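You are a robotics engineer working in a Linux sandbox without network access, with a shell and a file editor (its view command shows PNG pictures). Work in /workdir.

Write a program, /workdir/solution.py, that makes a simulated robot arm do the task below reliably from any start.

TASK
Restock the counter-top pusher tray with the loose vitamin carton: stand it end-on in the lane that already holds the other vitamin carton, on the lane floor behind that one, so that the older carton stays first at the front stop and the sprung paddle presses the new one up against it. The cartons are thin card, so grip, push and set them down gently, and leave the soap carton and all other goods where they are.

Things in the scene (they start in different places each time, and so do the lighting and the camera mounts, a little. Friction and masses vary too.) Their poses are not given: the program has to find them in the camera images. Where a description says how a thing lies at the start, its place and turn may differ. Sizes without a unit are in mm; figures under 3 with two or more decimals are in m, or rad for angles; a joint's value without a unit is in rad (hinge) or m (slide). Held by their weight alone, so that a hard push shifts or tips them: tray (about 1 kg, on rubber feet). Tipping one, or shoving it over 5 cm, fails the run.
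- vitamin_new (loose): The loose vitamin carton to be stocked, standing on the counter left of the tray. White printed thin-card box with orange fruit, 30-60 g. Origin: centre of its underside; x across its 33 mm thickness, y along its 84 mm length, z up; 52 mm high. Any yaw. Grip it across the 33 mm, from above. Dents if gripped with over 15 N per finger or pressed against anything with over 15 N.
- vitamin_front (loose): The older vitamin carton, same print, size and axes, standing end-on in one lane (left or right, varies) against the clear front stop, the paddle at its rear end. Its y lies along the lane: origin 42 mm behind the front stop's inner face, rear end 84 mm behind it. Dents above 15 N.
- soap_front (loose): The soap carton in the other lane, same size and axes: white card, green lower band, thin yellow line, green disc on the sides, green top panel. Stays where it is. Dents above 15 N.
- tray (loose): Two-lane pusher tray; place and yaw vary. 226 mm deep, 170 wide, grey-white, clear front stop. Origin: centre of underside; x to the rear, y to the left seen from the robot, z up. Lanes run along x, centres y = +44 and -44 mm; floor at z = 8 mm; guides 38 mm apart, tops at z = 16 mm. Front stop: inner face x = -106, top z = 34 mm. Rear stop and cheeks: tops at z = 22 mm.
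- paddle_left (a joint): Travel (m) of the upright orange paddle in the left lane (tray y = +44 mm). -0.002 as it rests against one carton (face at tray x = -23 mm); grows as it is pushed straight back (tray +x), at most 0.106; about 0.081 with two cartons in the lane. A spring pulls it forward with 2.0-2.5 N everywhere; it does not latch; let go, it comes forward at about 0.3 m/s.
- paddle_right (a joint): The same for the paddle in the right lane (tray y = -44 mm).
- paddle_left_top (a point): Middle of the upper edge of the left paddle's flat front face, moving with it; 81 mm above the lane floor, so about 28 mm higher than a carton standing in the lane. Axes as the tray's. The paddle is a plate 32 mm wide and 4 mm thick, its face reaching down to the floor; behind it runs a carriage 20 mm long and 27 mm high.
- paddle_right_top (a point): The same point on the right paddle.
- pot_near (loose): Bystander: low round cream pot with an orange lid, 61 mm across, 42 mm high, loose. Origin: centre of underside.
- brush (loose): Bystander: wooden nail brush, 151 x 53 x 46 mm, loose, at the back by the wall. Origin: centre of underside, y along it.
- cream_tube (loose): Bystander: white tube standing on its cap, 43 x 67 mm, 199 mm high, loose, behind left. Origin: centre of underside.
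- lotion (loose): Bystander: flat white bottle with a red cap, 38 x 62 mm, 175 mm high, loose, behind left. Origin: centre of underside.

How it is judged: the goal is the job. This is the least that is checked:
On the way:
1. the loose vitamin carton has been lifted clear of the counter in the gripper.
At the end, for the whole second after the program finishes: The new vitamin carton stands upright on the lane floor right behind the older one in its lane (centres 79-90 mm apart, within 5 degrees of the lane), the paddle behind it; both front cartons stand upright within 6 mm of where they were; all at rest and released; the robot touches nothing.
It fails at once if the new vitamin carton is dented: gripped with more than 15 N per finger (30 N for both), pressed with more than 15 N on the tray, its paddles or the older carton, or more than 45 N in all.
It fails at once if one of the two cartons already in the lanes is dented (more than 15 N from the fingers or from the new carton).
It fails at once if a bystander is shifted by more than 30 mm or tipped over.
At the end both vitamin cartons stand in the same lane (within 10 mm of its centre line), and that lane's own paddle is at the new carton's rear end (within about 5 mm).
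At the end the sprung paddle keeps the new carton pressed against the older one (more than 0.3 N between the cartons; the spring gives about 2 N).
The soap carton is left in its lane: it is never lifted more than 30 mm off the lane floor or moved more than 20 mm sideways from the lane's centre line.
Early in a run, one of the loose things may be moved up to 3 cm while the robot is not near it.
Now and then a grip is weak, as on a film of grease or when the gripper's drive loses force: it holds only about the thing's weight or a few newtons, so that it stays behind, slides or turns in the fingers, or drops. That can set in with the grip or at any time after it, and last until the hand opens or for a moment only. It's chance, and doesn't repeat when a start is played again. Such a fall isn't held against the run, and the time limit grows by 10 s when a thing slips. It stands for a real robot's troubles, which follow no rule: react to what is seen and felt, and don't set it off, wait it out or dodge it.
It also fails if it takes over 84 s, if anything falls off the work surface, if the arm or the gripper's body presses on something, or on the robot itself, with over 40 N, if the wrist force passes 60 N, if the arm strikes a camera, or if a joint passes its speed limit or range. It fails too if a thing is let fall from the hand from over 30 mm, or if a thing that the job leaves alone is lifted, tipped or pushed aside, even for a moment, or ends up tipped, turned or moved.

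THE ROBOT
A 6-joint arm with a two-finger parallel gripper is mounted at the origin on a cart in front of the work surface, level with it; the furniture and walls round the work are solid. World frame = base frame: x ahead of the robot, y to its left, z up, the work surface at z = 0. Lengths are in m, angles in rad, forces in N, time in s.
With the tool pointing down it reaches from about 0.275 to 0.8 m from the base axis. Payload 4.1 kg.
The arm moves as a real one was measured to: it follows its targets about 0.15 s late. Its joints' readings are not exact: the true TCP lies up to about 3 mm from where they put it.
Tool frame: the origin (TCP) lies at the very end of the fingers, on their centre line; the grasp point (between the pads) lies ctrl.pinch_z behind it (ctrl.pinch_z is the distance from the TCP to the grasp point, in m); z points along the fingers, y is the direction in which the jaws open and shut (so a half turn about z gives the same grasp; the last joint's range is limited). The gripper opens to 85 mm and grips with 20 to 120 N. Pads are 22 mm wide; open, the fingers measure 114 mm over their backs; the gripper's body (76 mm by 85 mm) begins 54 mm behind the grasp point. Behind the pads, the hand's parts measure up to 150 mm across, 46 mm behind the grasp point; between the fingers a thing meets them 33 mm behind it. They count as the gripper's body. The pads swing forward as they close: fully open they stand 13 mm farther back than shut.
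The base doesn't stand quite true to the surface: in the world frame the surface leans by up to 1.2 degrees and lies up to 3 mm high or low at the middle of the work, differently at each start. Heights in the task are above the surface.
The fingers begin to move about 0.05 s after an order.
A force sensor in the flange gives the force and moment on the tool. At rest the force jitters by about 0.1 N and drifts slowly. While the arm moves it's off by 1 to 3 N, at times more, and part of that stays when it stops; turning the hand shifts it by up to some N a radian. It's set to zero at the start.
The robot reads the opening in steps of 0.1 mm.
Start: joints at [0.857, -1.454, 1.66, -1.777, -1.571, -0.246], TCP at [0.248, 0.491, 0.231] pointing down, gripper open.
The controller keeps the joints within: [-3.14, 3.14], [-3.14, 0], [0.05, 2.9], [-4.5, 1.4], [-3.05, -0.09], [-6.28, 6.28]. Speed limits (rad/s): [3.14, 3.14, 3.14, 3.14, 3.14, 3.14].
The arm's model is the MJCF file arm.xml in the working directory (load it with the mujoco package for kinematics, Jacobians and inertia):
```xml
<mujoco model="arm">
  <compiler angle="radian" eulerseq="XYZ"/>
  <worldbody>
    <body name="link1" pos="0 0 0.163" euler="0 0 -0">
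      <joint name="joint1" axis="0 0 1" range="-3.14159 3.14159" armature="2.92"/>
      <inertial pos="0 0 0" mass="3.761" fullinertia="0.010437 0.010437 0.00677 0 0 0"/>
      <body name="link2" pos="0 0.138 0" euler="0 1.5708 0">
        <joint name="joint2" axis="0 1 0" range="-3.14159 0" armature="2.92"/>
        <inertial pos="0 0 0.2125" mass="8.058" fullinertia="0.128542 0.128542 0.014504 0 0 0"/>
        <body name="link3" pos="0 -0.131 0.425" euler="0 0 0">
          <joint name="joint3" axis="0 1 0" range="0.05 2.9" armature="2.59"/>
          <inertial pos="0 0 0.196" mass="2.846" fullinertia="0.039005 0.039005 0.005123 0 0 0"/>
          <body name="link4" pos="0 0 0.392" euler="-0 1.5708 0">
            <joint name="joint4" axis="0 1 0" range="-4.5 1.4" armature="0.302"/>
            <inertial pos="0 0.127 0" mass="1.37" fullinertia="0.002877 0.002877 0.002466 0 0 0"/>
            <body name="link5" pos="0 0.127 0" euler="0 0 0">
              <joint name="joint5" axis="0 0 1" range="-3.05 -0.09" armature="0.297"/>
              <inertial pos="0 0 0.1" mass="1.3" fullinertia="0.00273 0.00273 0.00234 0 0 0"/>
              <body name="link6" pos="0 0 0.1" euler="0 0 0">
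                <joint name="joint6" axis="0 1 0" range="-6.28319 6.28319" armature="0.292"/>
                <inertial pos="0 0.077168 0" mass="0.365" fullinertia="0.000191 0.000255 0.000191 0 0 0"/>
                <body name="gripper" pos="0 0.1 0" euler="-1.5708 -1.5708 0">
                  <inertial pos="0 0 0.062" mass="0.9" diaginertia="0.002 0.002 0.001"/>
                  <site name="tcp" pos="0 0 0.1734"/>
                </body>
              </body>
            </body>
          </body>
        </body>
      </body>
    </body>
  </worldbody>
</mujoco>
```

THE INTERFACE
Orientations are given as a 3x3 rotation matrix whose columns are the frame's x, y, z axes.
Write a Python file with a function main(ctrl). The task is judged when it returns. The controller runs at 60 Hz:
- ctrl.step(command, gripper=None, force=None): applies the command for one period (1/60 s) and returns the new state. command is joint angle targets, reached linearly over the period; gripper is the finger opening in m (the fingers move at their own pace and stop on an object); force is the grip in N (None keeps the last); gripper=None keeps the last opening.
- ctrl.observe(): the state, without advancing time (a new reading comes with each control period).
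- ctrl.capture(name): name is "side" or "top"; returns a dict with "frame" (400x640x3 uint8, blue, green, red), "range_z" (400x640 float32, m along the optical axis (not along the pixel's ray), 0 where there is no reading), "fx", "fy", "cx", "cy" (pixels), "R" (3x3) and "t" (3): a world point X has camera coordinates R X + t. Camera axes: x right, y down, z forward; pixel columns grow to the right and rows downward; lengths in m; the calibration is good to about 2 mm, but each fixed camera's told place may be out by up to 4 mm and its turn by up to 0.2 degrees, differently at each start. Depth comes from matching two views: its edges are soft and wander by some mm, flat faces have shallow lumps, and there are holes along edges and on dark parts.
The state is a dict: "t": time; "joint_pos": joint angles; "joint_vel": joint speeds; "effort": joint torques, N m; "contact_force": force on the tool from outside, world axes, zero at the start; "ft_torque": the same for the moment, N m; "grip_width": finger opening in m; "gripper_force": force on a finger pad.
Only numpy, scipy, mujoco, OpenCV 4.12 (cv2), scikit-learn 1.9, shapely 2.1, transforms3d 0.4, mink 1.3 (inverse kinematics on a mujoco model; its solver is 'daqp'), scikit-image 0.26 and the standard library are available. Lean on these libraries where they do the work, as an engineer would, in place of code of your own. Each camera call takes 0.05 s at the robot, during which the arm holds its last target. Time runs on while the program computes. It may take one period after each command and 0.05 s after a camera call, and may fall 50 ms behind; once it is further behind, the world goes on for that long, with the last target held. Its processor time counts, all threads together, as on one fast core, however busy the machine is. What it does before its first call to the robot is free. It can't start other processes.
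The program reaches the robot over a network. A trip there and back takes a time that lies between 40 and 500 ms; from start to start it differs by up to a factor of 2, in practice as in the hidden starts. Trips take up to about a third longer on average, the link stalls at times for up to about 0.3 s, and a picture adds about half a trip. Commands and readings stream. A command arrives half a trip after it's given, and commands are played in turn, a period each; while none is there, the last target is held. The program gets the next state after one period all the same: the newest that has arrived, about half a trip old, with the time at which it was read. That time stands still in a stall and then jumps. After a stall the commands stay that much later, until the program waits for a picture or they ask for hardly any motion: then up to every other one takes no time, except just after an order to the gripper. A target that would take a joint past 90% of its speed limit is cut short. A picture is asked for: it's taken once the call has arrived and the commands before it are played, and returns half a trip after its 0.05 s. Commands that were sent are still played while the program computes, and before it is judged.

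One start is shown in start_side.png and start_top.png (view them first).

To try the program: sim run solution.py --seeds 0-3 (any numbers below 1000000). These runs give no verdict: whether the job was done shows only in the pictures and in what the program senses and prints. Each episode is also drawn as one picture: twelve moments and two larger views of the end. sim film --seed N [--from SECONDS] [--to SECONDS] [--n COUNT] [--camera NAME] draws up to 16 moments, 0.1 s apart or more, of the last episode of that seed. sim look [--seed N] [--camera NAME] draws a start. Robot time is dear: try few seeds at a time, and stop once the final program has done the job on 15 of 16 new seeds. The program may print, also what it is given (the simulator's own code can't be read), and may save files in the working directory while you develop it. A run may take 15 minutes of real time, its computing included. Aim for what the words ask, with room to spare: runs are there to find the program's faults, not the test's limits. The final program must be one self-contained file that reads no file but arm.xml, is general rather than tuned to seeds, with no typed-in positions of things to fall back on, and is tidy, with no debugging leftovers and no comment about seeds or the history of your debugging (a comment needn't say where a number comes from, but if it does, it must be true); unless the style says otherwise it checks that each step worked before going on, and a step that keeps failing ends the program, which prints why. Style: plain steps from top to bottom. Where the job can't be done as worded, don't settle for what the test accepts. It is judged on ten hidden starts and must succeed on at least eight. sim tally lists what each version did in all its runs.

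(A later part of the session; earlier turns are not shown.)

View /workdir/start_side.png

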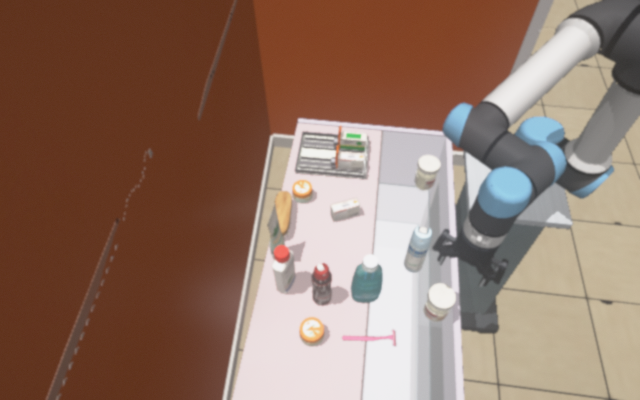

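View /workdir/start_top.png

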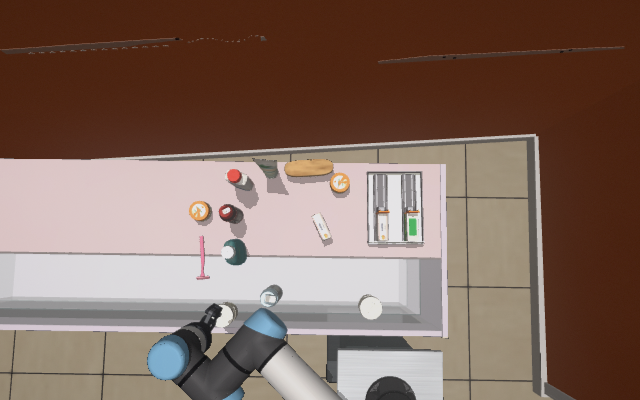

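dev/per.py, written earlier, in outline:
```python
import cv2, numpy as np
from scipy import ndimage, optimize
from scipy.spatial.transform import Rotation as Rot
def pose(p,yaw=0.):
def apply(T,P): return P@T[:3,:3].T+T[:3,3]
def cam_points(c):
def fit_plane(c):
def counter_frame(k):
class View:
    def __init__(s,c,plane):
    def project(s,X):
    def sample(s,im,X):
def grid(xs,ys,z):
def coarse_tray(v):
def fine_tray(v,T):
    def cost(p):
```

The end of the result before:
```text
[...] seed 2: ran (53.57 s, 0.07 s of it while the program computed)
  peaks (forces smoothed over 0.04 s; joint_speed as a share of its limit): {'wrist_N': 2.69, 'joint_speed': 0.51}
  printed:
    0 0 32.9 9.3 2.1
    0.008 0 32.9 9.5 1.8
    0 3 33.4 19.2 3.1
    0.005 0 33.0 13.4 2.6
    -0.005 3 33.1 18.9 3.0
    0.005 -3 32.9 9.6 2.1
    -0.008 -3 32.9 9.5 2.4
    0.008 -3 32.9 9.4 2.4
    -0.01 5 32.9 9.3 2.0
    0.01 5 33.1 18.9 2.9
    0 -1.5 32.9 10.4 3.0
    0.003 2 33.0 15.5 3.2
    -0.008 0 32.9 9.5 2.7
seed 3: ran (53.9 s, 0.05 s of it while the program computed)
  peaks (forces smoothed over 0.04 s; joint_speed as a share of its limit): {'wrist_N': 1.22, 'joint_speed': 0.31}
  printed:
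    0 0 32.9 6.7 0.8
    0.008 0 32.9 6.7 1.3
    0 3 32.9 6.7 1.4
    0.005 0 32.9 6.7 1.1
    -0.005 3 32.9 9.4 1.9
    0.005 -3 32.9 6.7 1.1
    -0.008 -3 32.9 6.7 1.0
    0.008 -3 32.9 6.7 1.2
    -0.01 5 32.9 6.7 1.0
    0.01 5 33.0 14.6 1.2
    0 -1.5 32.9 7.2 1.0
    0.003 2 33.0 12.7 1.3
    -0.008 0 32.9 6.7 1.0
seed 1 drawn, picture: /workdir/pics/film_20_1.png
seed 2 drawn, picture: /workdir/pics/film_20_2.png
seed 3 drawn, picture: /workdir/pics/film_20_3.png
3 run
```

```bash
cd /workdir; cat > dev/t3.py <<'E'
import sys,time; sys.path.insert(0,'dev')
from per import *
import pickle,glob
np.set_printoptions(precision=1,suppress=True,linewidth=200)
ims=[];D=[]
for n,f in enumerate(sorted(glob.glob('data/e?/exp*.pkl'))):
    d=pickle.load(open(f,'rb'))
    for tag,cs,M in d['caps'][1:]:
        v=View(cs[0],d['ks'][0]); X=apply(M,np.array([0,0,-.32])); u,w=v.project(X)
        h,s,val=cv2.split(v.hsv); m=(h>85)&(h<115)&(s>45)&(val>35)
        m=ndimage.binary_fill_holes(ndimage.binary_opening(m,np.ones((3,3))))
        lab,_=ndimage.label(m); k=lab[int(w),int(u)]; m=lab==k
        cy,cx=ndimage.center_of_mass(m)
        Ei=np.linalg.inv(v.E); ray=Ei[:3,:3]@[(cx-v.c['cx'])/v.c['fx'],(cy-v.c['cy'])/v.c['fy'],1]
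        core=ndimage.binary_erosion(m,iterations=7)&v.ok
        D.append((n,tag,Ei[:3,3],ray,M,np.median(v.P[core][:,2])-M[2,3],m.sum()*(Ei[2,3]-X[2])**2/v.c['fx']**2))
        if tag in('look','pushed','high','cap'):
            im=cv2.resize(v.c['frame'][int(w)-30:int(w)+30,int(u)-30:int(u)+30],None,fx=4,fy=4,interpolation=0); mm=cv2.resize(m[int(w)-30:int(w)+30,int(u)-30:int(u)+30].astype(np.uint8),None,fx=4,fy=4,interpolation=0)
            cv2.drawContours(im,cv2.findContours(mm,0,1)[0],-1,(0,0,255)); ims.append(im)
def off(e,H):
    X=apply(e[4],np.array([0,0,-H])); return (e[2]+e[3]*(X[2]-e[2][2])/e[3][2]-X)[:2]*1e3
for H in np.arange(.30,.34,.004):
    print(round(H,3),[np.std([off(e,H) for e in D if e[0]==n],0).round(2).tolist() for n in range(5)])
for e in D: print(e[0],e[1],e[4][:3,3]*1e3,off(e,.316),round(e[5],4),round(np.sqrt(e[6]/np.pi),4))
cv2.imwrite('pics/v.png',np.vstack([np.hstack(ims[:7]),np.hstack(ims[7:14])]))
E
python dev/t3.py
```

View /workdir/pics/v.png

```text
0.3 [[0.62, 0.48], [0.82, 0.92], [0.62, 0.54], [0.94, 0.88], [0.74, 0.84]]
0.304 [[0.35, 0.59], [0.66, 0.67], [0.44, 1.09], [0.66, 0.75], [0.48, 1.02]]
0.308 [[0.16, 0.97], [0.62, 1.1], [0.42, 1.73], [0.41, 0.88], [0.38, 1.39]]
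0.312 [[0.3, 1.41], [0.7, 1.78], [0.58, 2.38], [0.26, 1.18], [0.54, 1.84]]
0.316 [[0.57, 1.88], [0.87, 2.51], [0.82, 3.04], [0.37, 1.56], [0.82, 2.33]]
0.32 [[0.85, 2.35], [1.09, 3.26], [1.08, 3.7], [0.62, 1.97], [1.13, 2.83]]
0.324 [[1.13, 2.83], [1.34, 4.01], [1.36, 4.37], [0.9, 2.4], [1.46, 3.34]]
0.328 [[1.42, 3.31], [1.6, 4.77], [1.64, 5.03], [1.18, 2.84], [1.79, 3.86]]
0.332 [[1.7, 3.79], [1.87, 5.53], [1.93, 5.7], [1.47, 3.28], [2.12, 4.38]]
0.336 [[1.99, 4.27], [2.14, 6.29], [2.21, 6.36], [1.76, 3.73], [2.46, 4.9]]
0.34 [[2.28, 4.75], [2.42, 7.05], [2.5, 7.03], [2.05, 4.18], [2.79, 5.43]]
0 over [482.7 248.6 100. ] [ 0.5 -2.6] 0.3285 0.0381
0 gripped [482.8 248.6  19.1] [ 0.7 -2.5] 0.3283 0.0383
0 lifted [482.7 248.6 129. ] [ 0.4 -2.6] 0.3286 0.038
0 high [479.2 -12.9 129. ] [0.3 1.5] 0.3286 0.039
0 low [479.2 -12.9  87. ] [0.4 1.3] 0.3288 0.0391
0 pushed [591.3   5.   86.7] [-0.4  0.2] 0.3286 0.0381
0 lowered [591.2   5.   41.7] [-0.2  0.2] 0.3288 0.0382
0 down [591.7   4.9  25.5] [-0.   0.3] 0.3285 0.0384
0 end [360.8 -31.9 219. ] [1.7 2.8] 0.3274 0.0404
1 over [485.5 342.3 100. ] [ 2.  -3.8] 0.3312 0.0387
1 gripped [485.6 342.3  19.1] [ 2.2 -3.9] 0.331 0.0386
1 lifted [485.5 342.2 128.9] [ 2.1 -4.1] 0.3311 0.0387
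1 high [478.5 -52.4 129. ] [0.8 1.6] 0.3313 0.0394
1 low [478.5 -52.4  87. ] [0.7 1.5] 0.3317 0.0395
1 pushed [588.9 -79.7  86.7] [0.2 0.6] 0.3299 0.0388
1 lowered [589.  -79.9  41.9] [-0.1  0.6] 0.3295 0.0388
1 down [590.  -80.2  24.4] [0.3 0.6] 0.3301 0.0387
1 end [362.1 -23.5 219. ] [1.9 2.6] 0.331 0.0411
2 over [575.2 312.2 100. ] [-5.4  0.6] 0.3304 0.0374
2 gripped [575.3 312.2  19.2] [-5.4  0.6] 0.3308 0.0374
2 lifted [575.2 312.2 128.9] [-5.7  0.6] 0.3299 0.0372
2 high [505.2 -39.1 129. ] [-5.9  7.1] 0.3291 0.0385
2 low [505.2 -39.1  87. ] [-5.7  7.2] 0.33 0.0386
2 pushed [616.  -14.   86.7] [-6.7  5.6] 0.3294 0.0378
2 lowered [616.  -14.1  41.8] [-6.4  5.9] 0.3285 0.0378
2 down [616.6 -14.2  34.1] [-6.7  5.7] 0.3294 0.0376
2 end [388.2 -65.6 219. ] [-3.9  8.8] 0.3283 0.04
3 look [400. 100. 250.] [-0.5  1.2] 0.3292 0.0396
3 over [497.4 257.2 100. ] [-0.6 -2.5] 0.3297 0.0379
3 cap [500. -50. 120.] [-0.8  2.1] 0.3293 0.0388
3 cap [620. -50. 120.] [-1.3  0.6] 0.329 0.038
3 cap [500. 100. 200.] [-1.4 -0. ] 0.3286 0.0384
4 look [400. 100. 250.] [-4.1  6.2] 0.3289 0.0395
4 over [598.2 301.8 100. ] [-5.6  0.6] 0.3302 0.0374
4 cap [500. -50. 120.] [-5.3  7.4] 0.3294 0.0387
4 cap [620. -50. 120.] [-6.6  6. ] 0.3295 0.0379
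4 cap [500. 100. 200.] [-5.8  4.9] 0.329 0.0383
```

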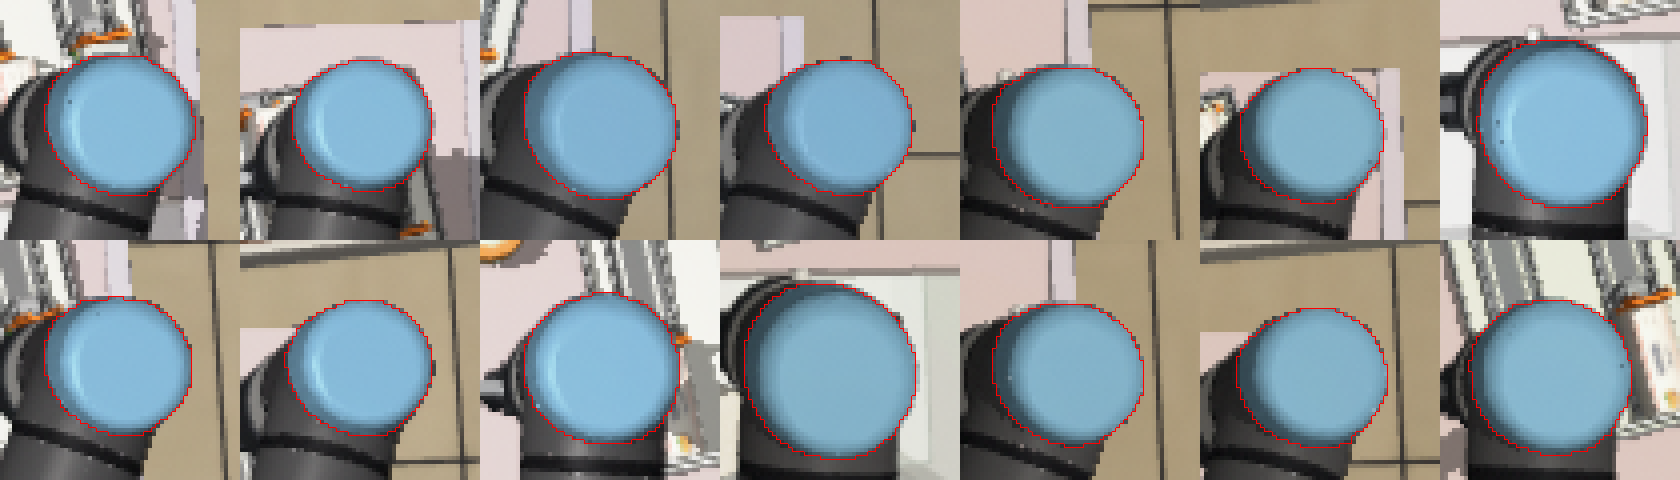

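```bash
cd /workdir; cat > solution.py <<'E'
"""Restock the pusher tray with the loose vitamin carton.

The carton is taken from above and held over the older one. Its rear end pushes the paddle
back, it is lowered into the gap by feel, brought up to the older carton and let go.

Poses are 4x4 matrices in the counter frame: the world frame, levelled so that the counter is
z = 0. A carton's frame lies in the middle of its underside, x along its length, z up.
"""
from dataclasses import dataclass

import cv2
import mink
import mujoco
import numpy as np
from scipy import ndimage, optimize
from scipy.spatial.transform import Rotation

RATE = 60
TIME_LIMIT = 84.0
MAX_TRIES = 6
WORK_CENTRE = np.array([0.55, 0.10, 0.0])
PARK = np.array([0.33, 0.12, 0.26])     # the hand hides nothing here and clears the bottles

# Cartons and tray; x values are those of a carton's centre in the tray frame.
LENGTH, THICKNESS, HEIGHT = 0.084, 0.033, 0.052
LANE_Y, FLOOR_Z, GUIDE_Z, PADDLE_Z = 0.044, 0.008, 0.016, 0.089
FRONT_X = -0.064
STOCKED_X = FRONT_X + LENGTH
FRONT_TOP = FLOOR_Z + HEIGHT
HOVER_X = FRONT_X - 0.014               # just ahead of the paddle
BESIDE_Y = 0.155                        # on the counter, left of the tray
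CROSS_Z = FRONT_TOP + 0.020             # passes over the front cartons
PUSH_Z = FRONT_TOP + 0.010              # clears the older carton, still meets the paddle
GAP = 0.011                             # room left between the cartons while lowering

# Hand
TIP_Z = 0.019                           # fingertips above the held carton's underside
CAP_Z = 0.302                           # middle of the wrist's blue cap, behind the TCP
SQUEEZE = 0.00035                       # about 10 N per pad
FIRM = 4.5                              # N per pad; less than this is a failing grip
LEAD = 0.00045                          # about 8 N if the carton meets something rigid


class StepFailed(Exception):
    """A step did not work; the job goes on from a fresh look."""


class CannotContinue(Exception):
    """The job cannot be finished from here."""


# ---------------------------------------------------------------------------- geometry

def pose(position=(), yaw=0.0, pitch=0.0, roll=0.0):
    T = np.eye(4)
    T[:3, :3] = Rotation.from_euler("ZYX", [yaw, pitch, roll]).as_matrix()
    T[:len(position), 3] = position
    return T


def up(height):
    return pose([0, 0, height])


def apply(T, points):
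    return points @ T[:3, :3].T + T[:3, 3]


def local(T, points):
    return (points - T[:3, 3]) @ T[:3, :3]


def relative(A, B):
    return np.linalg.inv(A) @ B


def yaw_of(T):
    return np.arctan2(T[1, 0], T[0, 0])


def tilt_of(T):
    return np.degrees(np.arccos(np.clip(T[2, 2], -1, 1)))


def turn_between(A, B):
    return Rotation.from_matrix(B[:3, :3] @ A[:3, :3].T).as_rotvec()


def blend(A, B, share):
    T = np.eye(4)
    T[:3, :3] = Rotation.from_rotvec(share * turn_between(A, B)).as_matrix() @ A[:3, :3]
    T[:3, 3] = A[:3, 3] + share * (B[:3, 3] - A[:3, 3])
    return T


def box_distance(carton, points):
    """Signed distance of points from the surface of a carton."""
    half = np.array([LENGTH, THICKNESS, HEIGHT]) / 2
    d = np.abs(local(carton, points) - [0, 0, half[2]]) - half
    return np.linalg.norm(np.maximum(d, 0), axis=-1) + np.minimum(d.max(axis=-1), 0)


def headroom(hand, opening, points, loaded):
    """Least height of the hand, and of the carton if it holds one, above the points."""
    x, y, z = local(hand, points).T
    parts = [(0.018, opening / 2 + 0.018, TIP_Z),       # half length, half width, underside
             (0.025, opening / 2 + 0.032, TIP_Z + 0.030),
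             (0.025, 0.078, TIP_Z + 0.060),
             (0.050, 0.050, TIP_Z + 0.068)]
    if loaded:
        parts.append((LENGTH / 2 + 0.008, THICKNESS / 2 + 0.008, 0.0))
    return min(np.min(under - z[(abs(x) < dx) & (abs(y) < dy)], initial=1.0)
               for dx, dy, under in parts)


# ---------------------------------------------------------------------------- the arm

class Arm:
    """Moves the hand frame: the frame that a properly held carton has."""

    TCP = pose([0, 0, TIP_Z], roll=np.pi)

    def __init__(self, ctrl):
        self.ctrl = ctrl
        model = mujoco.MjModel.from_xml_path("arm.xml")
        self.ordered, self.sensed = mink.Configuration(model), mink.Configuration(model)
        self.task = mink.FrameTask("tcp", "site", position_cost=1.0, orientation_cost=1.0)
        self.counter = np.eye(4)
        self.state = ctrl.observe()
        self.opening = 0.085
        self.ordered.update(self.state["joint_pos"])

    def _hand(self, configuration):
        tcp = configuration.get_transform_frame_to_world("tcp", "site").as_matrix()
        return relative(self.counter, tcp) @ np.linalg.inv(self.TCP)

    @property
    def target(self):
        return self._hand(self.ordered)

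    @property
    def hand(self):
        self.sensed.update(self.state["joint_pos"])
        return self._hand(self.sensed)

    @property
    def lift_force(self):
        return self.state["contact_force"][2]

    @property
    def pad_force(self):
        return self.state["gripper_force"]

    def step(self, hand=None):
        if hand is not None:
            self.task.set_target(mink.SE3.from_matrix(self.counter @ hand @ self.TCP))
            for _ in range(2):
                change = mink.solve_ik(self.ordered, [self.task], 1.0, "daqp", damping=1e-8)
                self.ordered.integrate_inplace(change, 1.0)
        self.state = self.ctrl.step(self.ordered.q, self.opening, 20.0)

    def wait(self, seconds):
        for _ in range(round(seconds * RATE)):
            self.step()

    def settle(self):
        """Wait until the readings show the arm at its target."""
        for _ in range(2 * RATE):
            self.step()
            if np.abs(self.state["joint_pos"] - self.ordered.q).max() < 0.001:
                return

    def move(self, goal, speed=0.15, until=None):
        """Move smoothly in a straight line. True if `until` cut the move short."""
        start = self.target
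        distance = np.linalg.norm(goal[:3, 3] - start[:3, 3])
        turn = np.linalg.norm(turn_between(start, goal))
        seconds = max(distance / speed, 2.2 * np.sqrt(distance), turn / 1.0, 0.2)
        for u in np.linspace(0, 1, round(seconds * RATE) + 1)[1:]:
            self.step(blend(start, goal, u ** 3 * (10 - 15 * u + 6 * u * u)))
            if until and until():
                return True
        return False

    def descend(self, goal, speed):
        """Move down through what should be free space; back off if it is not."""
        start, rest = self.target, self.lift_force
        if self.move(goal, speed, until=lambda: self.lift_force - rest > 6.0):
            self.move(blend(self.hand, start, 0.3))
            raise StepFailed("met something on the way down")

    def feel_down(self, lowest):
        """Creep down to a contact and unload it. Returns its height, or None.

        The target never leads the newest reading by more than LEAD, which bounds the force
        however late the readings are.
        """
        self.settle()
        self.wait(0.15)
        goal = self.target
        sag = self.hand[2, 3] - goal[2, 3]
        forces = [self.lift_force]
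        for _ in range(25 * RATE):
            height = self.hand[2, 3] - sag
            forces.append(self.lift_force)
            if np.mean(forces[-3:]) - np.median(forces[-90:]) > 2.5:
                goal[2, 3] = height + 0.0002
                self.step(goal)
                self.wait(0.3)
                return height
            if height < lowest:
                break
            goal[2, 3] = min(goal[2, 3], max(goal[2, 3] - 0.003 / RATE, height - LEAD))
            self.step(goal)
        return None

    def set_jaws(self, opening, seconds):
        for self.opening in np.linspace(self.opening, opening, round(seconds * RATE) + 1)[1:]:
            self.step()

    def squeeze(self):
        """Close the last millimetres. True if the carton is held firmly and squarely.

        The lowest force setting would dent the carton, so the force is set by position: the
        order stays within SQUEEZE of the width at which the pads would just touch.
        """
        narrowest = THICKNESS - SQUEEZE - 0.00002
        steady = 0
        for _ in range(5 * RATE):
            touching = self.state["grip_width"] + 0.000015 * self.pad_force
            if self.pad_force < 8.0:
                order = max(self.opening - 0.003 / RATE, touching - SQUEEZE, narrowest)
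                self.opening = min(self.opening, order)
            steady += self.pad_force >= 6.0 or self.opening <= narrowest
            self.step()
            if steady > 0.6 * RATE:
                break
        return self.pad_force > FIRM + 1 and self.opening < THICKNESS - 0.00015


# ---------------------------------------------------------------------------- seeing

def camera_points(shot):
    row, column = np.indices(shot["range_z"].shape)
    rays = [(column - shot["cx"]) / shot["fx"], (row - shot["cy"]) / shot["fy"], np.ones(row.shape)]
    return np.stack(rays, axis=-1) * shot["range_z"][..., None]


def find_counter(shot):
    """The counter frame in the world frame, as one camera sees it."""
    points = ((camera_points(shot) - shot["t"]) @ shot["R"])[shot["range_z"] > 0] - WORK_CENTRE
    points = points[np.all(abs(points - [-0.08, 0.1, 0]) < [0.24, 0.35, 0.025], axis=1)]
    design = np.c_[points[:, :2], np.ones(len(points))]
    flat = np.ones(len(points), bool)
    for tolerance in (0.012, 0.008, 0.006, 0.005, 0.005, 0.005):
        plane = np.linalg.lstsq(design[flat], points[flat, 2], rcond=None)[0]
        flat = abs(points[:, 2] - design @ plane) < tolerance
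    return pose(WORK_CENTRE + [0, 0, plane[2]], 0, -plane[0], plane[1]) @ pose(-WORK_CENTRE)


class View:
    """One picture, with a point in the counter frame for each pixel."""

    def __init__(self, shot, counter):
        self.shot = shot
        to_camera = pose(shot["t"])
        to_camera[:3, :3] = shot["R"]
        self.camera = np.linalg.inv(to_camera @ counter)
        self.points = apply(self.camera, camera_points(shot))
        self.height = self.points[..., 2]
        self.valid = shot["range_z"] > 0
        self.hue, self.saturation, self.value = cv2.split(cv2.cvtColor(shot["frame"], cv2.COLOR_BGR2HSV))

    def project(self, points):
        x, y, z = np.moveaxis(local(self.camera, points), -1, 0)
        return y / z * self.shot["fy"] + self.shot["cy"], x / z * self.shot["fx"] + self.shot["cx"]

    def centre_of(self, mask, height):
        """The point at the given height that is seen in the middle of the mask."""
        row, column = ndimage.center_of_mass(mask)
        shot, eye = self.shot, self.camera[:3, 3]
        ray = self.camera[:3, :3] @ [(column - shot["cx"]) / shot["fx"], (row - shot["cy"]) / shot["fy"], 1]
        return eye + ray * (height - eye[2]) / ray[2]

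    def card_mask(self, tray):
        """Raised, pale pixels that belong to neither front carton."""
        mask = self.valid & (self.height > 0.026) & (self.height < 0.16) & (self.saturation < 75)
        mask &= np.all(abs(self.points - WORK_CENTRE) < [0.25, 0.45, 1], axis=-1)
        for y in (LANE_Y, -LANE_Y):
            mask[mask] = box_distance(tray @ pose([FRONT_X, y, FLOOR_Z]), self.points[mask]) > 0.008
        return mask


class Cameras:
    """Both cameras, each levelled on the counter as it sees it."""

    def __init__(self, ctrl):
        self.ctrl = ctrl
        self.counter = {}

    def look(self, name):
        shot = self.ctrl.capture(name)
        if name not in self.counter:
            self.counter[name] = find_counter(shot)
        return View(shot, self.counter[name])


def find_soap(view):
    """Middle of the green panel on top of the soap carton."""
    green = (view.hue > 48) & (view.hue < 80) & (view.saturation > 80) & (view.value > 90)
    labels, _ = ndimage.label(green)
    votes = np.bincount(labels[green & view.valid & (abs(view.height - FRONT_TOP) < 0.012)], minlength=1)
    if votes.max() < 25:
        raise StepFailed("the soap carton is not to be seen")
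    return view.centre_of(labels == votes.argmax(), FRONT_TOP)


def find_tray(top):
    """The tray's pose, and the y of the lane without the soap."""
    soap = find_soap(top)
    tops = top.points[top.valid & (abs(top.height - FRONT_TOP) < 0.014)]
    tops = tops[np.linalg.norm(tops - soap, axis=1) < 0.15]

    def on_front_cartons(guess):
        x, y, _ = local(guess[0], tops).T
        return np.sum((abs(x - FRONT_X) < LENGTH / 2) & (abs(abs(y) - LANE_Y) < THICKNESS / 2))

    rough, lane = max(((pose(soap[:2], yaw) @ pose([-FRONT_X, y]), y)
                       for y in (LANE_Y, -LANE_Y) for yaw in np.radians(np.arange(-60, 61, 2))),
                      key=on_front_cartons)

    # Refine by matching the dark rim and lanes against the pale floor between them.
    x, y = np.meshgrid(np.arange(-0.1, 0.122, 0.0015), np.arange(-0.092, 0.0921, 0.001), indexing="ij")
    rim = ((abs(y) > 0.0815) | (x > 0.1095)) & (abs(y) < 0.0855) & (x < 0.1135)
    lanes = (abs(abs(y) - LANE_Y) < 0.0222) & (x < 0.107)
    pattern = ndimage.gaussian_filter(-1.0 * rim - 0.7 * lanes, (1, 1.5))
    spots = np.stack([x, y, np.where((abs(y) > 0.074) | (x > 0.107), 0.014, 0.012)], axis=-1)
    covered = ndimage.map_coordinates(top.height, top.project(apply(rough, spots)), order=0) > 0.03
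    use = ((x > 0.008) | (abs(y) > 0.076)) & ~ndimage.binary_dilation(covered, iterations=4)
    pattern, spots = pattern[use], spots[use]
    grey = top.shot["frame"].mean(axis=2)

    def shifted(p):
        return rough @ pose(p[:2] / 1000, p[2] / 100)

    def mismatch(p):
        seen = ndimage.map_coordinates(grey, top.project(apply(shifted(p), spots)), order=1)
        return -np.corrcoef(seen, pattern)[0, 1]

    fit = min((optimize.minimize(mismatch, start, method="Nelder-Mead", options=dict(
        initial_simplex=start + np.vstack([np.zeros(3), 2 * np.eye(3)]), xatol=0.05, fatol=1e-4))
        for start in np.array([[0.0, 0, 0], [-4, 0, 0]])), key=lambda result: result.fun)
    if not fit.fun < -0.4:
        raise StepFailed("the tray's lanes are not to be seen")
    return shifted(fit.x), lane


def fit_carton(points, guess, free="xyzYPR"):
    """Fit a carton to points. `free` names the shifts (xyz) and turns (YPR) allowed."""
    index = ["xyzYPR".index(letter) for letter in free]

    def moved(values):
        p = np.zeros(6)
        p[index] = values
        return guess @ up(HEIGHT / 2) @ pose(p[:3] / 1000, *p[3:] / 30) @ up(-HEIGHT / 2)

    fit = optimize.least_squares(lambda p: 1000 * box_distance(moved(p), points), np.zeros(len(index)),
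                                 loss="cauchy", f_scale=3.0, ftol=1e-4, max_nfev=30)
    return moved(fit.x)


def find_carton(views, tray):
    """The new carton's pose, wherever and however it lies. The first view is from the top."""
    top = views[0]
    masks = [view.card_mask(tray) for view in views]
    cloud = np.vstack([view.points[mask] for view, mask in zip(views, masks)])
    square = np.ones((3, 3), bool)
    labels, count = ndimage.label(ndimage.binary_opening(ndimage.binary_closing(masks[0]), square))
    found = []
    for label in range(1, count + 1):
        blob = top.points[(labels == label) & masks[0]]
        if not 110 < len(blob) < 900:
            continue
        centre = blob.mean(axis=0)
        axes = np.linalg.svd(blob - centre, full_matrices=False)[2]
        along = axes[0] if axes[0] @ tray[:3, 0] > 0 else -axes[0]
        face = pose(centre, np.arctan2(along[1], along[0]), -np.arcsin(along[2]))
        near = cloud[np.linalg.norm(cloud - centre, axis=1) < 0.07]
        for guess in (face @ up(-HEIGHT),
                      face @ pose([0, HEIGHT / 2, -THICKNESS / 2], roll=np.pi / 2),
                      face @ pose([0, HEIGHT / 2, -LENGTH / 2], np.pi / 2, np.pi / 2) @ up(-HEIGHT)):
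            carton = fit_carton(near[::3], guess)
            found.append((agreement(carton, views), carton, near))
    if not found or max(score for score, _, _ in found) < 0.6:
        raise StepFailed("the new carton is not to be seen")
    _, carton, near = max(found, key=lambda item: item[0])
    if tilt_of(carton) < 7:
        carton = fit_carton(near, pose(carton[:3, 3], yaw_of(carton)), "xyzY")
    return carton


def agreement(carton, views):
    """How well a carton pose matches the top view: pixels on it, over pixels on or beside it."""
    top = views[0]
    corners = np.array([[x, y, z] for x in (-0.5, 0.5) for y in (-0.5, 0.5) for z in (0, 1)])
    corners = apply(carton, corners * [LENGTH, THICKNESS, HEIGHT])
    if corners[:, 2].min() < -0.008:
        return 0.0
    row, column = top.project(corners)
    outline = np.zeros(top.valid.shape, np.uint8)
    cv2.fillConvexPoly(outline, cv2.convexHull(np.c_[column, row].round().astype(np.int32)), 1)
    inside = (cv2.erode(outline, np.ones((3, 3))) > 0) & top.valid
    around = (cv2.dilate(outline, np.ones((7, 7))) > outline) & top.valid
    on_surface = abs(box_distance(carton, top.points[inside])) < 0.006
    overhang = top.height[around] > np.median(top.height[inside]) - 0.008
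    return on_surface.sum() / (on_surface.size + overhang.sum() + 1)


def align_arm(arm, top):
    """Shift the arm's counter frame onto the top camera's, by the blue cap on the wrist."""
    expected = apply(arm.hand, np.array([0, 0, TIP_Z + CAP_Z]))
    blue = (top.hue > 85) & (top.hue < 115) & (top.saturation > 45) & (top.value > 35)
    labels, _ = ndimage.label(ndimage.binary_fill_holes(ndimage.binary_opening(blue, np.ones((3, 3)))))
    label = labels[tuple(round(index) for index in top.project(expected))]
    error = top.centre_of(labels == label, expected[2]) - expected
    if label == 0 or np.linalg.norm(error) > 0.015:
        raise StepFailed("the wrist is not seen where it should be")
    arm.counter = arm.counter @ pose(-error)


def carton_in_hand(arm, cameras, scene):
    """Pose of the carton in the hand frame, from the side camera. None if it is not there."""
    hand, side = arm.hand, cameras.look("side")
    points = side.points[side.card_mask(scene.tray)]
    x, y, z = local(hand, points).T
    points = points[(abs(x) > 0.02) & (abs(x) < 0.08) & (abs(y) < 0.028) & (abs(z - 0.02) < 0.045)]
    if len(points) < 40:
        return None
    return relative(hand, fit_carton(points, hand, "xyzP"))


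@dataclass
class Scene:
    tray: np.ndarray
    lane_y: float
    carton: np.ndarray
    obstacles: np.ndarray

    def in_lane(self, x, z, y=0.0):
        return self.tray @ pose([x, self.lane_y + y, z])

    def place_of(self, T):
        """x along the tray, y from the lane's centre line, height."""
        return local(self.in_lane(0, 0), T[:3, 3])

    def is_over_front(self, T):
        x, y, z = self.place_of(T)
        return x < STOCKED_X - 0.008 and abs(y) < 0.015 and z > FRONT_TOP - 0.008

    def is_in_gap(self, T):
        x, y, z = self.place_of(T)
        return abs(x - STOCKED_X) < 0.025 and abs(y) < 0.012 and not self.is_over_front(T)

    def is_stocked(self):
        x, y, z = self.place_of(self.carton)
        skew = np.degrees(yaw_of(relative(self.tray, self.carton)))
        return (abs(x - STOCKED_X) < 0.008 and abs(y) < 0.006 and z < FLOOR_Z + 0.0045
                and abs(skew) < 7 and tilt_of(self.carton) < 7)


# ---------------------------------------------------------------------------- the steps

def survey(arm, cameras):
    """Take the hand out of the way and find the tray, the new carton and the other goods."""
    raised = arm.target
    raised[2, 3] = max(raised[2, 3], PARK[2] - 0.03)
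    arm.move(raised, 0.25)
    arm.move(pose(PARK), 0.25)
    arm.settle()
    first = not cameras.counter
    top, side = cameras.look("top"), cameras.look("side")
    if first:
        arm.counter = blend(cameras.counter["top"], cameras.counter["side"], 0.5)
    align_arm(arm, top)
    tray, lane_y = find_tray(top)
    if first:
        cameras.counter["side"] = cameras.counter["side"] @ pose(find_soap(side) - find_soap(top))
    side = View(side.shot, cameras.counter["side"])
    carton = find_carton([top, side, cameras.look("top"), cameras.look("side")], tray)

    goods = top.points.copy()
    goods[..., 2] = ndimage.median_filter(np.where(top.valid, top.height, 0), 3)
    goods = goods[top.valid & (goods[..., 2] > 0.012) & (goods[..., 2] < 0.22)]
    goods = goods[(np.linalg.norm(goods - WORK_CENTRE, axis=1) < 0.5) & (box_distance(carton, goods) > 0.012)]
    return Scene(tray, lane_y, carton, goods)


def pick(arm, cameras, scene):
    """Grip the carton across its thickness, from above."""
    carton = scene.carton.copy()
    if tilt_of(carton) > 45:
        raise CannotContinue("the new carton has fallen over and cannot be gripped from above")
    if abs(carton[2, 3]) < 0.006:
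        carton[2, 3] = 0.0

    # Closing off centre lets one pad push the carton square before the other arrives.
    grips = [(0.070, 0.009), (0.070, -0.009), (0.052, 0.0)] if carton[2, 3] == 0 else [(0.052, 0.0)]
    opening, offset = max(grips, key=lambda grip: min(
        headroom(carton @ pose([0, grip[1]]), grip[0], scene.obstacles, loaded=False), 0.004))
    grip = carton @ pose([0, offset])

    above = up(0.11) @ grip
    arm.opening = opening
    arm.move(up(PARK[2] - 0.05 - above[2, 3]) @ above, 0.25)
    arm.move(above, 0.25)
    side = cameras.look("side")
    points = side.points[side.card_mask(scene.tray)]
    points = points[box_distance(carton, points) < 0.025]
    if len(points) > 40:
        moved = relative(carton, fit_carton(points, carton, "xyY"))
        if np.linalg.norm(moved[:2, 3]) > 0.006:
            raise StepFailed("the carton has moved")
    arm.descend(grip, 0.10)
    arm.settle()

    for _ in range(3):
        arm.set_jaws(0.037, 0.7)
        arm.set_jaws(0.0345 if offset else 0.036, 0.3)
        if arm.squeeze():
            return
        print(f"regripping: {arm.pad_force:.1f} N at {1000 * arm.state['grip_width']:.1f} mm")
        arm.set_jaws(opening, 0.4)
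        offset = -offset
        arm.move(arm.target @ pose([0, offset]))
        arm.settle()
    raise StepFailed("could not get a firm, square grip")


def check_grip(arm, cameras, scene):
    """Confirm by touch and sight that the carton is held as it was gripped."""
    arm.settle()
    held = carton_in_hand(arm, cameras, scene)
    arm.step()
    if arm.pad_force < FIRM:
        raise StepFailed(f"the grip has fallen to {arm.pad_force:.1f} N")
    if held is None or abs(held[0, 3]) > 0.010 or abs(held[2, 3]) > 0.005 or tilt_of(held) > 7:
        raise StepFailed("the carton has slipped in the fingers")
    return held


def carry(arm, cameras, scene):
    """Bring the carton over the older one, ahead of the paddle."""
    start = arm.target
    if start[2, 3] < 0.004:
        # Keep low as far as the tray, and look at the tray again there.
        beside = scene.tray @ pose([HOVER_X, BESIDE_Y])
        lift = 0.012 - min(0, *(headroom(blend(start, beside, share), THICKNESS, scene.obstacles, loaded=True)
                                for share in np.linspace(0, 1, 16)))
        arm.move(up(lift) @ start)
        if arm.move(up(lift) @ beside, until=lambda: arm.pad_force < FIRM):
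            raise StepFailed("the grip gave way")
        arm.settle()
        scene.tray, _ = find_tray(cameras.look("top"))
        check_grip(arm, cameras, scene)
        height = max(CROSS_Z, lift)
    elif scene.is_over_front(start):
        height = max(PUSH_Z, start[2, 3] + 0.008)
    else:
        height = PADDLE_Z + 0.012
    arm.move(up(height - arm.target[2, 3]) @ arm.target)
    arm.move(scene.in_lane(HOVER_X, height))
    check_grip(arm, cameras, scene)
    arm.move(scene.in_lane(HOVER_X, PUSH_Z))


def push_paddle(arm, cameras, scene):
    """Push the paddle back with the carton. Returns the hand's x at which the cartons meet."""
    arm.settle()
    across = scene.tray[:3, 1]
    rest = arm.state["ft_torque"] @ across
    free, pressing = [HOVER_X], []

    def feel():
        x = scene.place_of(arm.hand)[0]
        if arm.state["ft_torque"] @ across - rest > 0.3:
            pressing.append(x)
        else:
            free.append(x)
            pressing.clear()
        return arm.pad_force < FIRM

    if arm.move(scene.in_lane(STOCKED_X, PUSH_Z), 0.05, until=feel):
        raise StepFailed("the grip gave way")
    if not pressing or abs(free[-1] - FRONT_X) > 0.025:
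        raise StepFailed("the paddle was not felt where it should be")
    meet_x = np.clip(FRONT_X, free[-1], pressing[0]) + LENGTH
    arm.move(scene.in_lane(meet_x + GAP, PUSH_Z), 0.05)
    held = check_grip(arm, cameras, scene)
    if meet_x + GAP + held[0, 3] < STOCKED_X + 0.004:
        raise StepFailed("the carton is not clear of the older one")
    return meet_x


def draw_back(arm, scene):
    """Free a carton gripped between the older one and the paddle. Returns where they meet."""
    meet_x, _, height = scene.place_of(arm.target)
    arm.move(up(0.004) @ arm.target)
    arm.move(scene.in_lane(meet_x + GAP, max(height, GUIDE_Z) + 0.008), 0.03)
    return meet_x


def lower(arm, cameras, scene, meet_x):
    """Lower the carton between the guides to the floor and bring it up to the older one."""
    arm.settle()
    align_arm(arm, cameras.look("top"))
    x = meet_x + GAP
    margin = 0.003 if abs(scene.carton[2, 3]) < 0.006 else 0.007
    arm.descend(scene.in_lane(x, GUIDE_Z + margin), 0.05)
    for y in (0, 0.0025, -0.0025, 0.005, -0.005):
        arm.move(scene.in_lane(x, arm.target[2, 3], y))
        height = arm.feel_down(FLOOR_Z - 0.005)
        if height is None:
            raise StepFailed("the lane floor was not felt")
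        if height < (FLOOR_Z + GUIDE_Z) / 2:
            arm.move(scene.in_lane(meet_x + 0.0015, arm.target[2, 3], y), 0.012)
            arm.settle()
            return
        print(f"the carton met a guide at {1000 * height:.1f} mm; trying beside it")
        arm.move(up(0.001) @ arm.target)
    raise StepFailed("the carton does not fit between the guides")


def set_down(arm, cameras, scene):
    """After a failed step, stand a carton that is still in the hand on what lies below it."""
    arm.settle()
    if arm.opening > THICKNESS + 0.001 or arm.pad_force < 0.3:
        return
    held = carton_in_hand(arm, cameras, scene)
    if held is None:
        return
    hand = arm.target
    x, y, z = scene.place_of(hand)
    pitch = np.clip(np.arcsin(-held[2, 0]), -0.5, 0.5)
    if abs(y) < 0.015 and z > FRONT_TOP:
        spot = scene.in_lane(FRONT_X - 0.003, FRONT_TOP)
    elif abs(y) < 0.015:
        return
    else:
        spot = pose(apply(hand, held[:3, 3] * [1, 0, 0])[:2], yaw_of(hand))
        if headroom(spot, THICKNESS, scene.obstacles, loaded=True) < 0:
            spot = scene.carton
    goal = spot @ up(0.004) @ np.linalg.inv(pose(held[:3, 3] * [1, 0, 1], pitch=pitch))
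    arm.move(up(max(hand[2, 3] - goal[2, 3], 0)) @ goal, 0.10)
    arm.move(goal, 0.05)
    arm.settle()


def let_go(arm):
    """Open gently, and draw the fingers straight off the carton."""
    if arm.opening < THICKNESS + 0.001:
        arm.set_jaws(THICKNESS + 0.001, 0.6)
    arm.set_jaws(max(arm.opening, 0.052), 0.3)
    arm.wait(0.2)
    arm.move(arm.target @ up(0.05))


def main(ctrl):
    arm, cameras = Arm(ctrl), Cameras(ctrl)
    trouble = "the carton does not end up in its place"
    for tries in range(MAX_TRIES + 1):
        try:
            scene = survey(arm, cameras)
        except StepFailed as why:
            print(trouble := why)
            continue
        if scene.is_stocked():
            print("the new carton is stocked behind the older one")
            return
        if tries == MAX_TRIES:
            break
        try:
            pick(arm, cameras, scene)
            if scene.is_in_gap(scene.carton):
                meet_x = draw_back(arm, scene)
            else:
                carry(arm, cameras, scene)
                meet_x = push_paddle(arm, cameras, scene)
            lower(arm, cameras, scene, meet_x)
        except StepFailed as why:
            print(trouble := why)
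            set_down(arm, cameras, scene)
        except CannotContinue as why:
            trouble = why
            break
        let_go(arm)
    print(f"giving up: {trouble}")
E
cat > dev/t4.py <<'E'
import sys,time; sys.path.insert(0,'.')
from solution import *
import solution as S
import pickle,glob
np.set_printoptions(precision=1,suppress=True,linewidth=200)
ag=S.agreement; sc=[]
def a2(c,v): sc.append(ag(c,v)); return sc[-1]
S.agreement=a2
def views(d):
    ct,cs=find_counter(d[0]),find_counter(d[1])
    top,side=View(d[0],ct),View(d[1],cs); sh=find_soap(side)-find_soap(top); cs=cs@pose(sh)
    return ct,cs,sh
for f in sorted(glob.glob('data/cap*.pkl')):
    d=pickle.load(open(f,'rb')); ct,cs,sh=views(d); t0=time.time()
    vs=[View(c,k) for c,k in zip(d,(ct,cs,ct,cs))]; t1=time.time()
    T,l=find_tray(vs[0]); t2=time.time(); sc.clear(); C=find_carton(vs,T); t3=time.time()
    print(sh*1e3,T[:2,3]*1e3,l,local(T,find_soap(vs[0]))*1e3,C[:3,3]*1e3,np.degrees(yaw_of(C)).round(1),round(tilt_of(C),1),(np.sort(sc)[::-1][:5]*100).round(),round(t1-t0,2),round(t2-t1,2),round(t3-t2,2))
class A: pass
for f in sorted(glob.glob('data/e1/*.pkl')):
    d=pickle.load(open(f,'rb')); ct,cs,sh=views(d['caps'][0][1]); T,l=find_tray(View(d['caps'][0][1][0],ct))
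    for tag,c,M in d['caps'][2:]:
        a=A(); a.hand=M@np.linalg.inv(Arm.TCP); a.look=lambda n:View(c[1],cs); a.tray=T
        if tag=='end':
            sc.clear(); C=find_carton([View(c[0],ct),View(c[1],cs)],T); print('end',local(T,C[:3,3])*1e3,tilt_of(C),np.round(sc,2)); continue
        h=carton_in_hand(a,a,a); print(tag,None if h is None else (h[:3,3]*1e3,round(tilt_of(h),1)))
E
python dev/t4.py
```

```text
[3.4 4.6 0. ] [565.2 -43.8] 0.044 [-61.2 -44.9  60. ] [381.3  31.3  69.8] -112.4 91.1 [80. 74. 74. 74. 74.] 0.02 0.08 0.33
[ 0.5 -0.8  0. ] [559.2 -41.8] -0.044 [-60.8  42.8  60. ] [605.7 236.8   1.3] -6.7 7.5 [86. 72. 70. 53. 52.] 0.02 0.07 0.32
[  2.1 -10.5   0. ] [573.4  21.5] -0.044 [-60.   41.6  60. ] [581.8 314.1   1.4] -77.4 11.7 [96. 70. 62. 61. 60.] 0.02 0.08 0.3
[-5.4  6.4  0. ] [566.9 -29.1] -0.044 [-61.4  43.7  60. ] [487.9 344.    0.4] -1.3 7.9 [92. 81. 67. 60. 52.] 0.02 0.1 0.18
[-0.9  6.   0. ] [590.8  79.3] 0.044 [-59.2 -44.7  60. ] [488.4 290.5   2.6] -88.1 21.8 [87. 80. 73. 61. 61.] 0.02 0.08 0.37
[ 1.1 -0.1  0. ] [583.2  32. ] 0.044 [-60.8 -45.7  60. ] [612.  317.4   1. ] -89.0 22.8 [93. 76. 72. 71. 62.] 0.02 0.08 0.28
[-1.3 -2.2  0. ] [584.9  14.2] -0.044 [-60.3  42.8  60. ] [541.6 289.2   1.4] -47.1 0.0 [92. 76. 71. 62. 58.] 0.02 0.09 0.31
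[ 5.9 -4.2  0. ] [577.3 -41.1] 0.044 [-59.5 -44.6  60. ] [509.9 290.9   1.4] 25.6 0.0 [92. 73. 72. 64. 60.] 0.02 0.09 0.29
[12.  -4.6  0. ] [571.   12.7] 0.044 [-60.4 -44.   60. ] [546.8 177.8   1.2] -34.5 9.2 [96. 79. 79. 67. 55.] 0.02 0.07 0.3
[-1.7  1.   0. ] [586.1 -29.8] 0.044 [-59.4 -45.4  60. ] [519.5 281.1   3.8] -77.4 16.3 [91. 76. 74. 68. 59.] 0.02 0.07 0.25
[ 0.7 -1.8  0. ] [554.4   4.9] 0.044 [-61.5 -45.8  60. ] [494.4 201.9   0.7] -93.9 13.0 [86. 68. 62. 57. 57.] 0.02 0.08 0.34
[ 0.8 -7.3  0. ] [586.2  -5.3] 0.044 [-59.2 -45.4  60. ] [536.9 185.8   0.3] -46.6 11.2 [94. 77. 74. 61. 61.] 0.02 0.08 0.22
gripped (array([14.9, -4.3,  1.4]), np.float64(0.4))
lifted (array([ 8.7, -7.3, -1.4]), np.float64(5.2))
high (array([13. , -1.7, -5.2]), np.float64(3.4))
low (array([14.6, -0.9, -0.7]), np.float64(3.9))
pushed (array([14.8, -3.9, -5.3]), np.float64(8.0))
lowered (array([30.2, -2.1, -2.2]), np.float64(12.7))
down (array([28.4, -2.2,  0.9]), np.float64(0.4))
end [34.9 46.2  9.2] 7.6371901983381205 [0.5 0.6 0.6 0.4 0.4 0.1 0.8 0.5 0.5 0.2 0.4 0.1 0.5 0.5 0.6]
gripped (array([ 0.3, -3.8,  1.5]), np.float64(0.1))
lifted (array([-3.9, -2.3, -4.5]), np.float64(0.4))
high (array([ 9.1,  0.1, -1.7]), np.float64(4.9))
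low (array([ 6.8, -1.3,  0.4]), np.float64(2.1))
pushed (array([0.1, 0.3, 0.5]), np.float64(1.7))
lowered (array([ 1.9, -3.4,  3. ]), np.float64(0.6))
down (array([ 3.1, -0.9,  4. ]), np.float64(3.1))
end [ 31.7 -45.    9.1] 0.0 [0.4 0.5 0.1 0.3 0.3 0.3 0.8 0.6 0.7 0.5 0.6 0.7 0.2 0.2 0.2]
gripped (array([24.4,  1.9, 17.5]), np.float64(82.7))
lifted (array([16.2,  0.1, -2.4]), np.float64(1.7))
high (array([16.6,  9.5, -4.8]), np.float64(2.4))
low (array([14.3,  8.5,  3.2]), np.float64(6.0))
pushed (array([15. ,  7.2,  4.7]), np.float64(0.4))
lowered (array([30.8,  7. , -6.3]), np.float64(20.4))
down (array([31.4,  6.2, -4.5]), np.float64(19.9))
end [ 36.2 -34.3  15.1] 12.628554057553798 [0.3 0.5 0.2 0.8 0.6 0.6 0.3 0.3 0.3 0.6 0.6 0.7 0.3 0.3 0.1]
```

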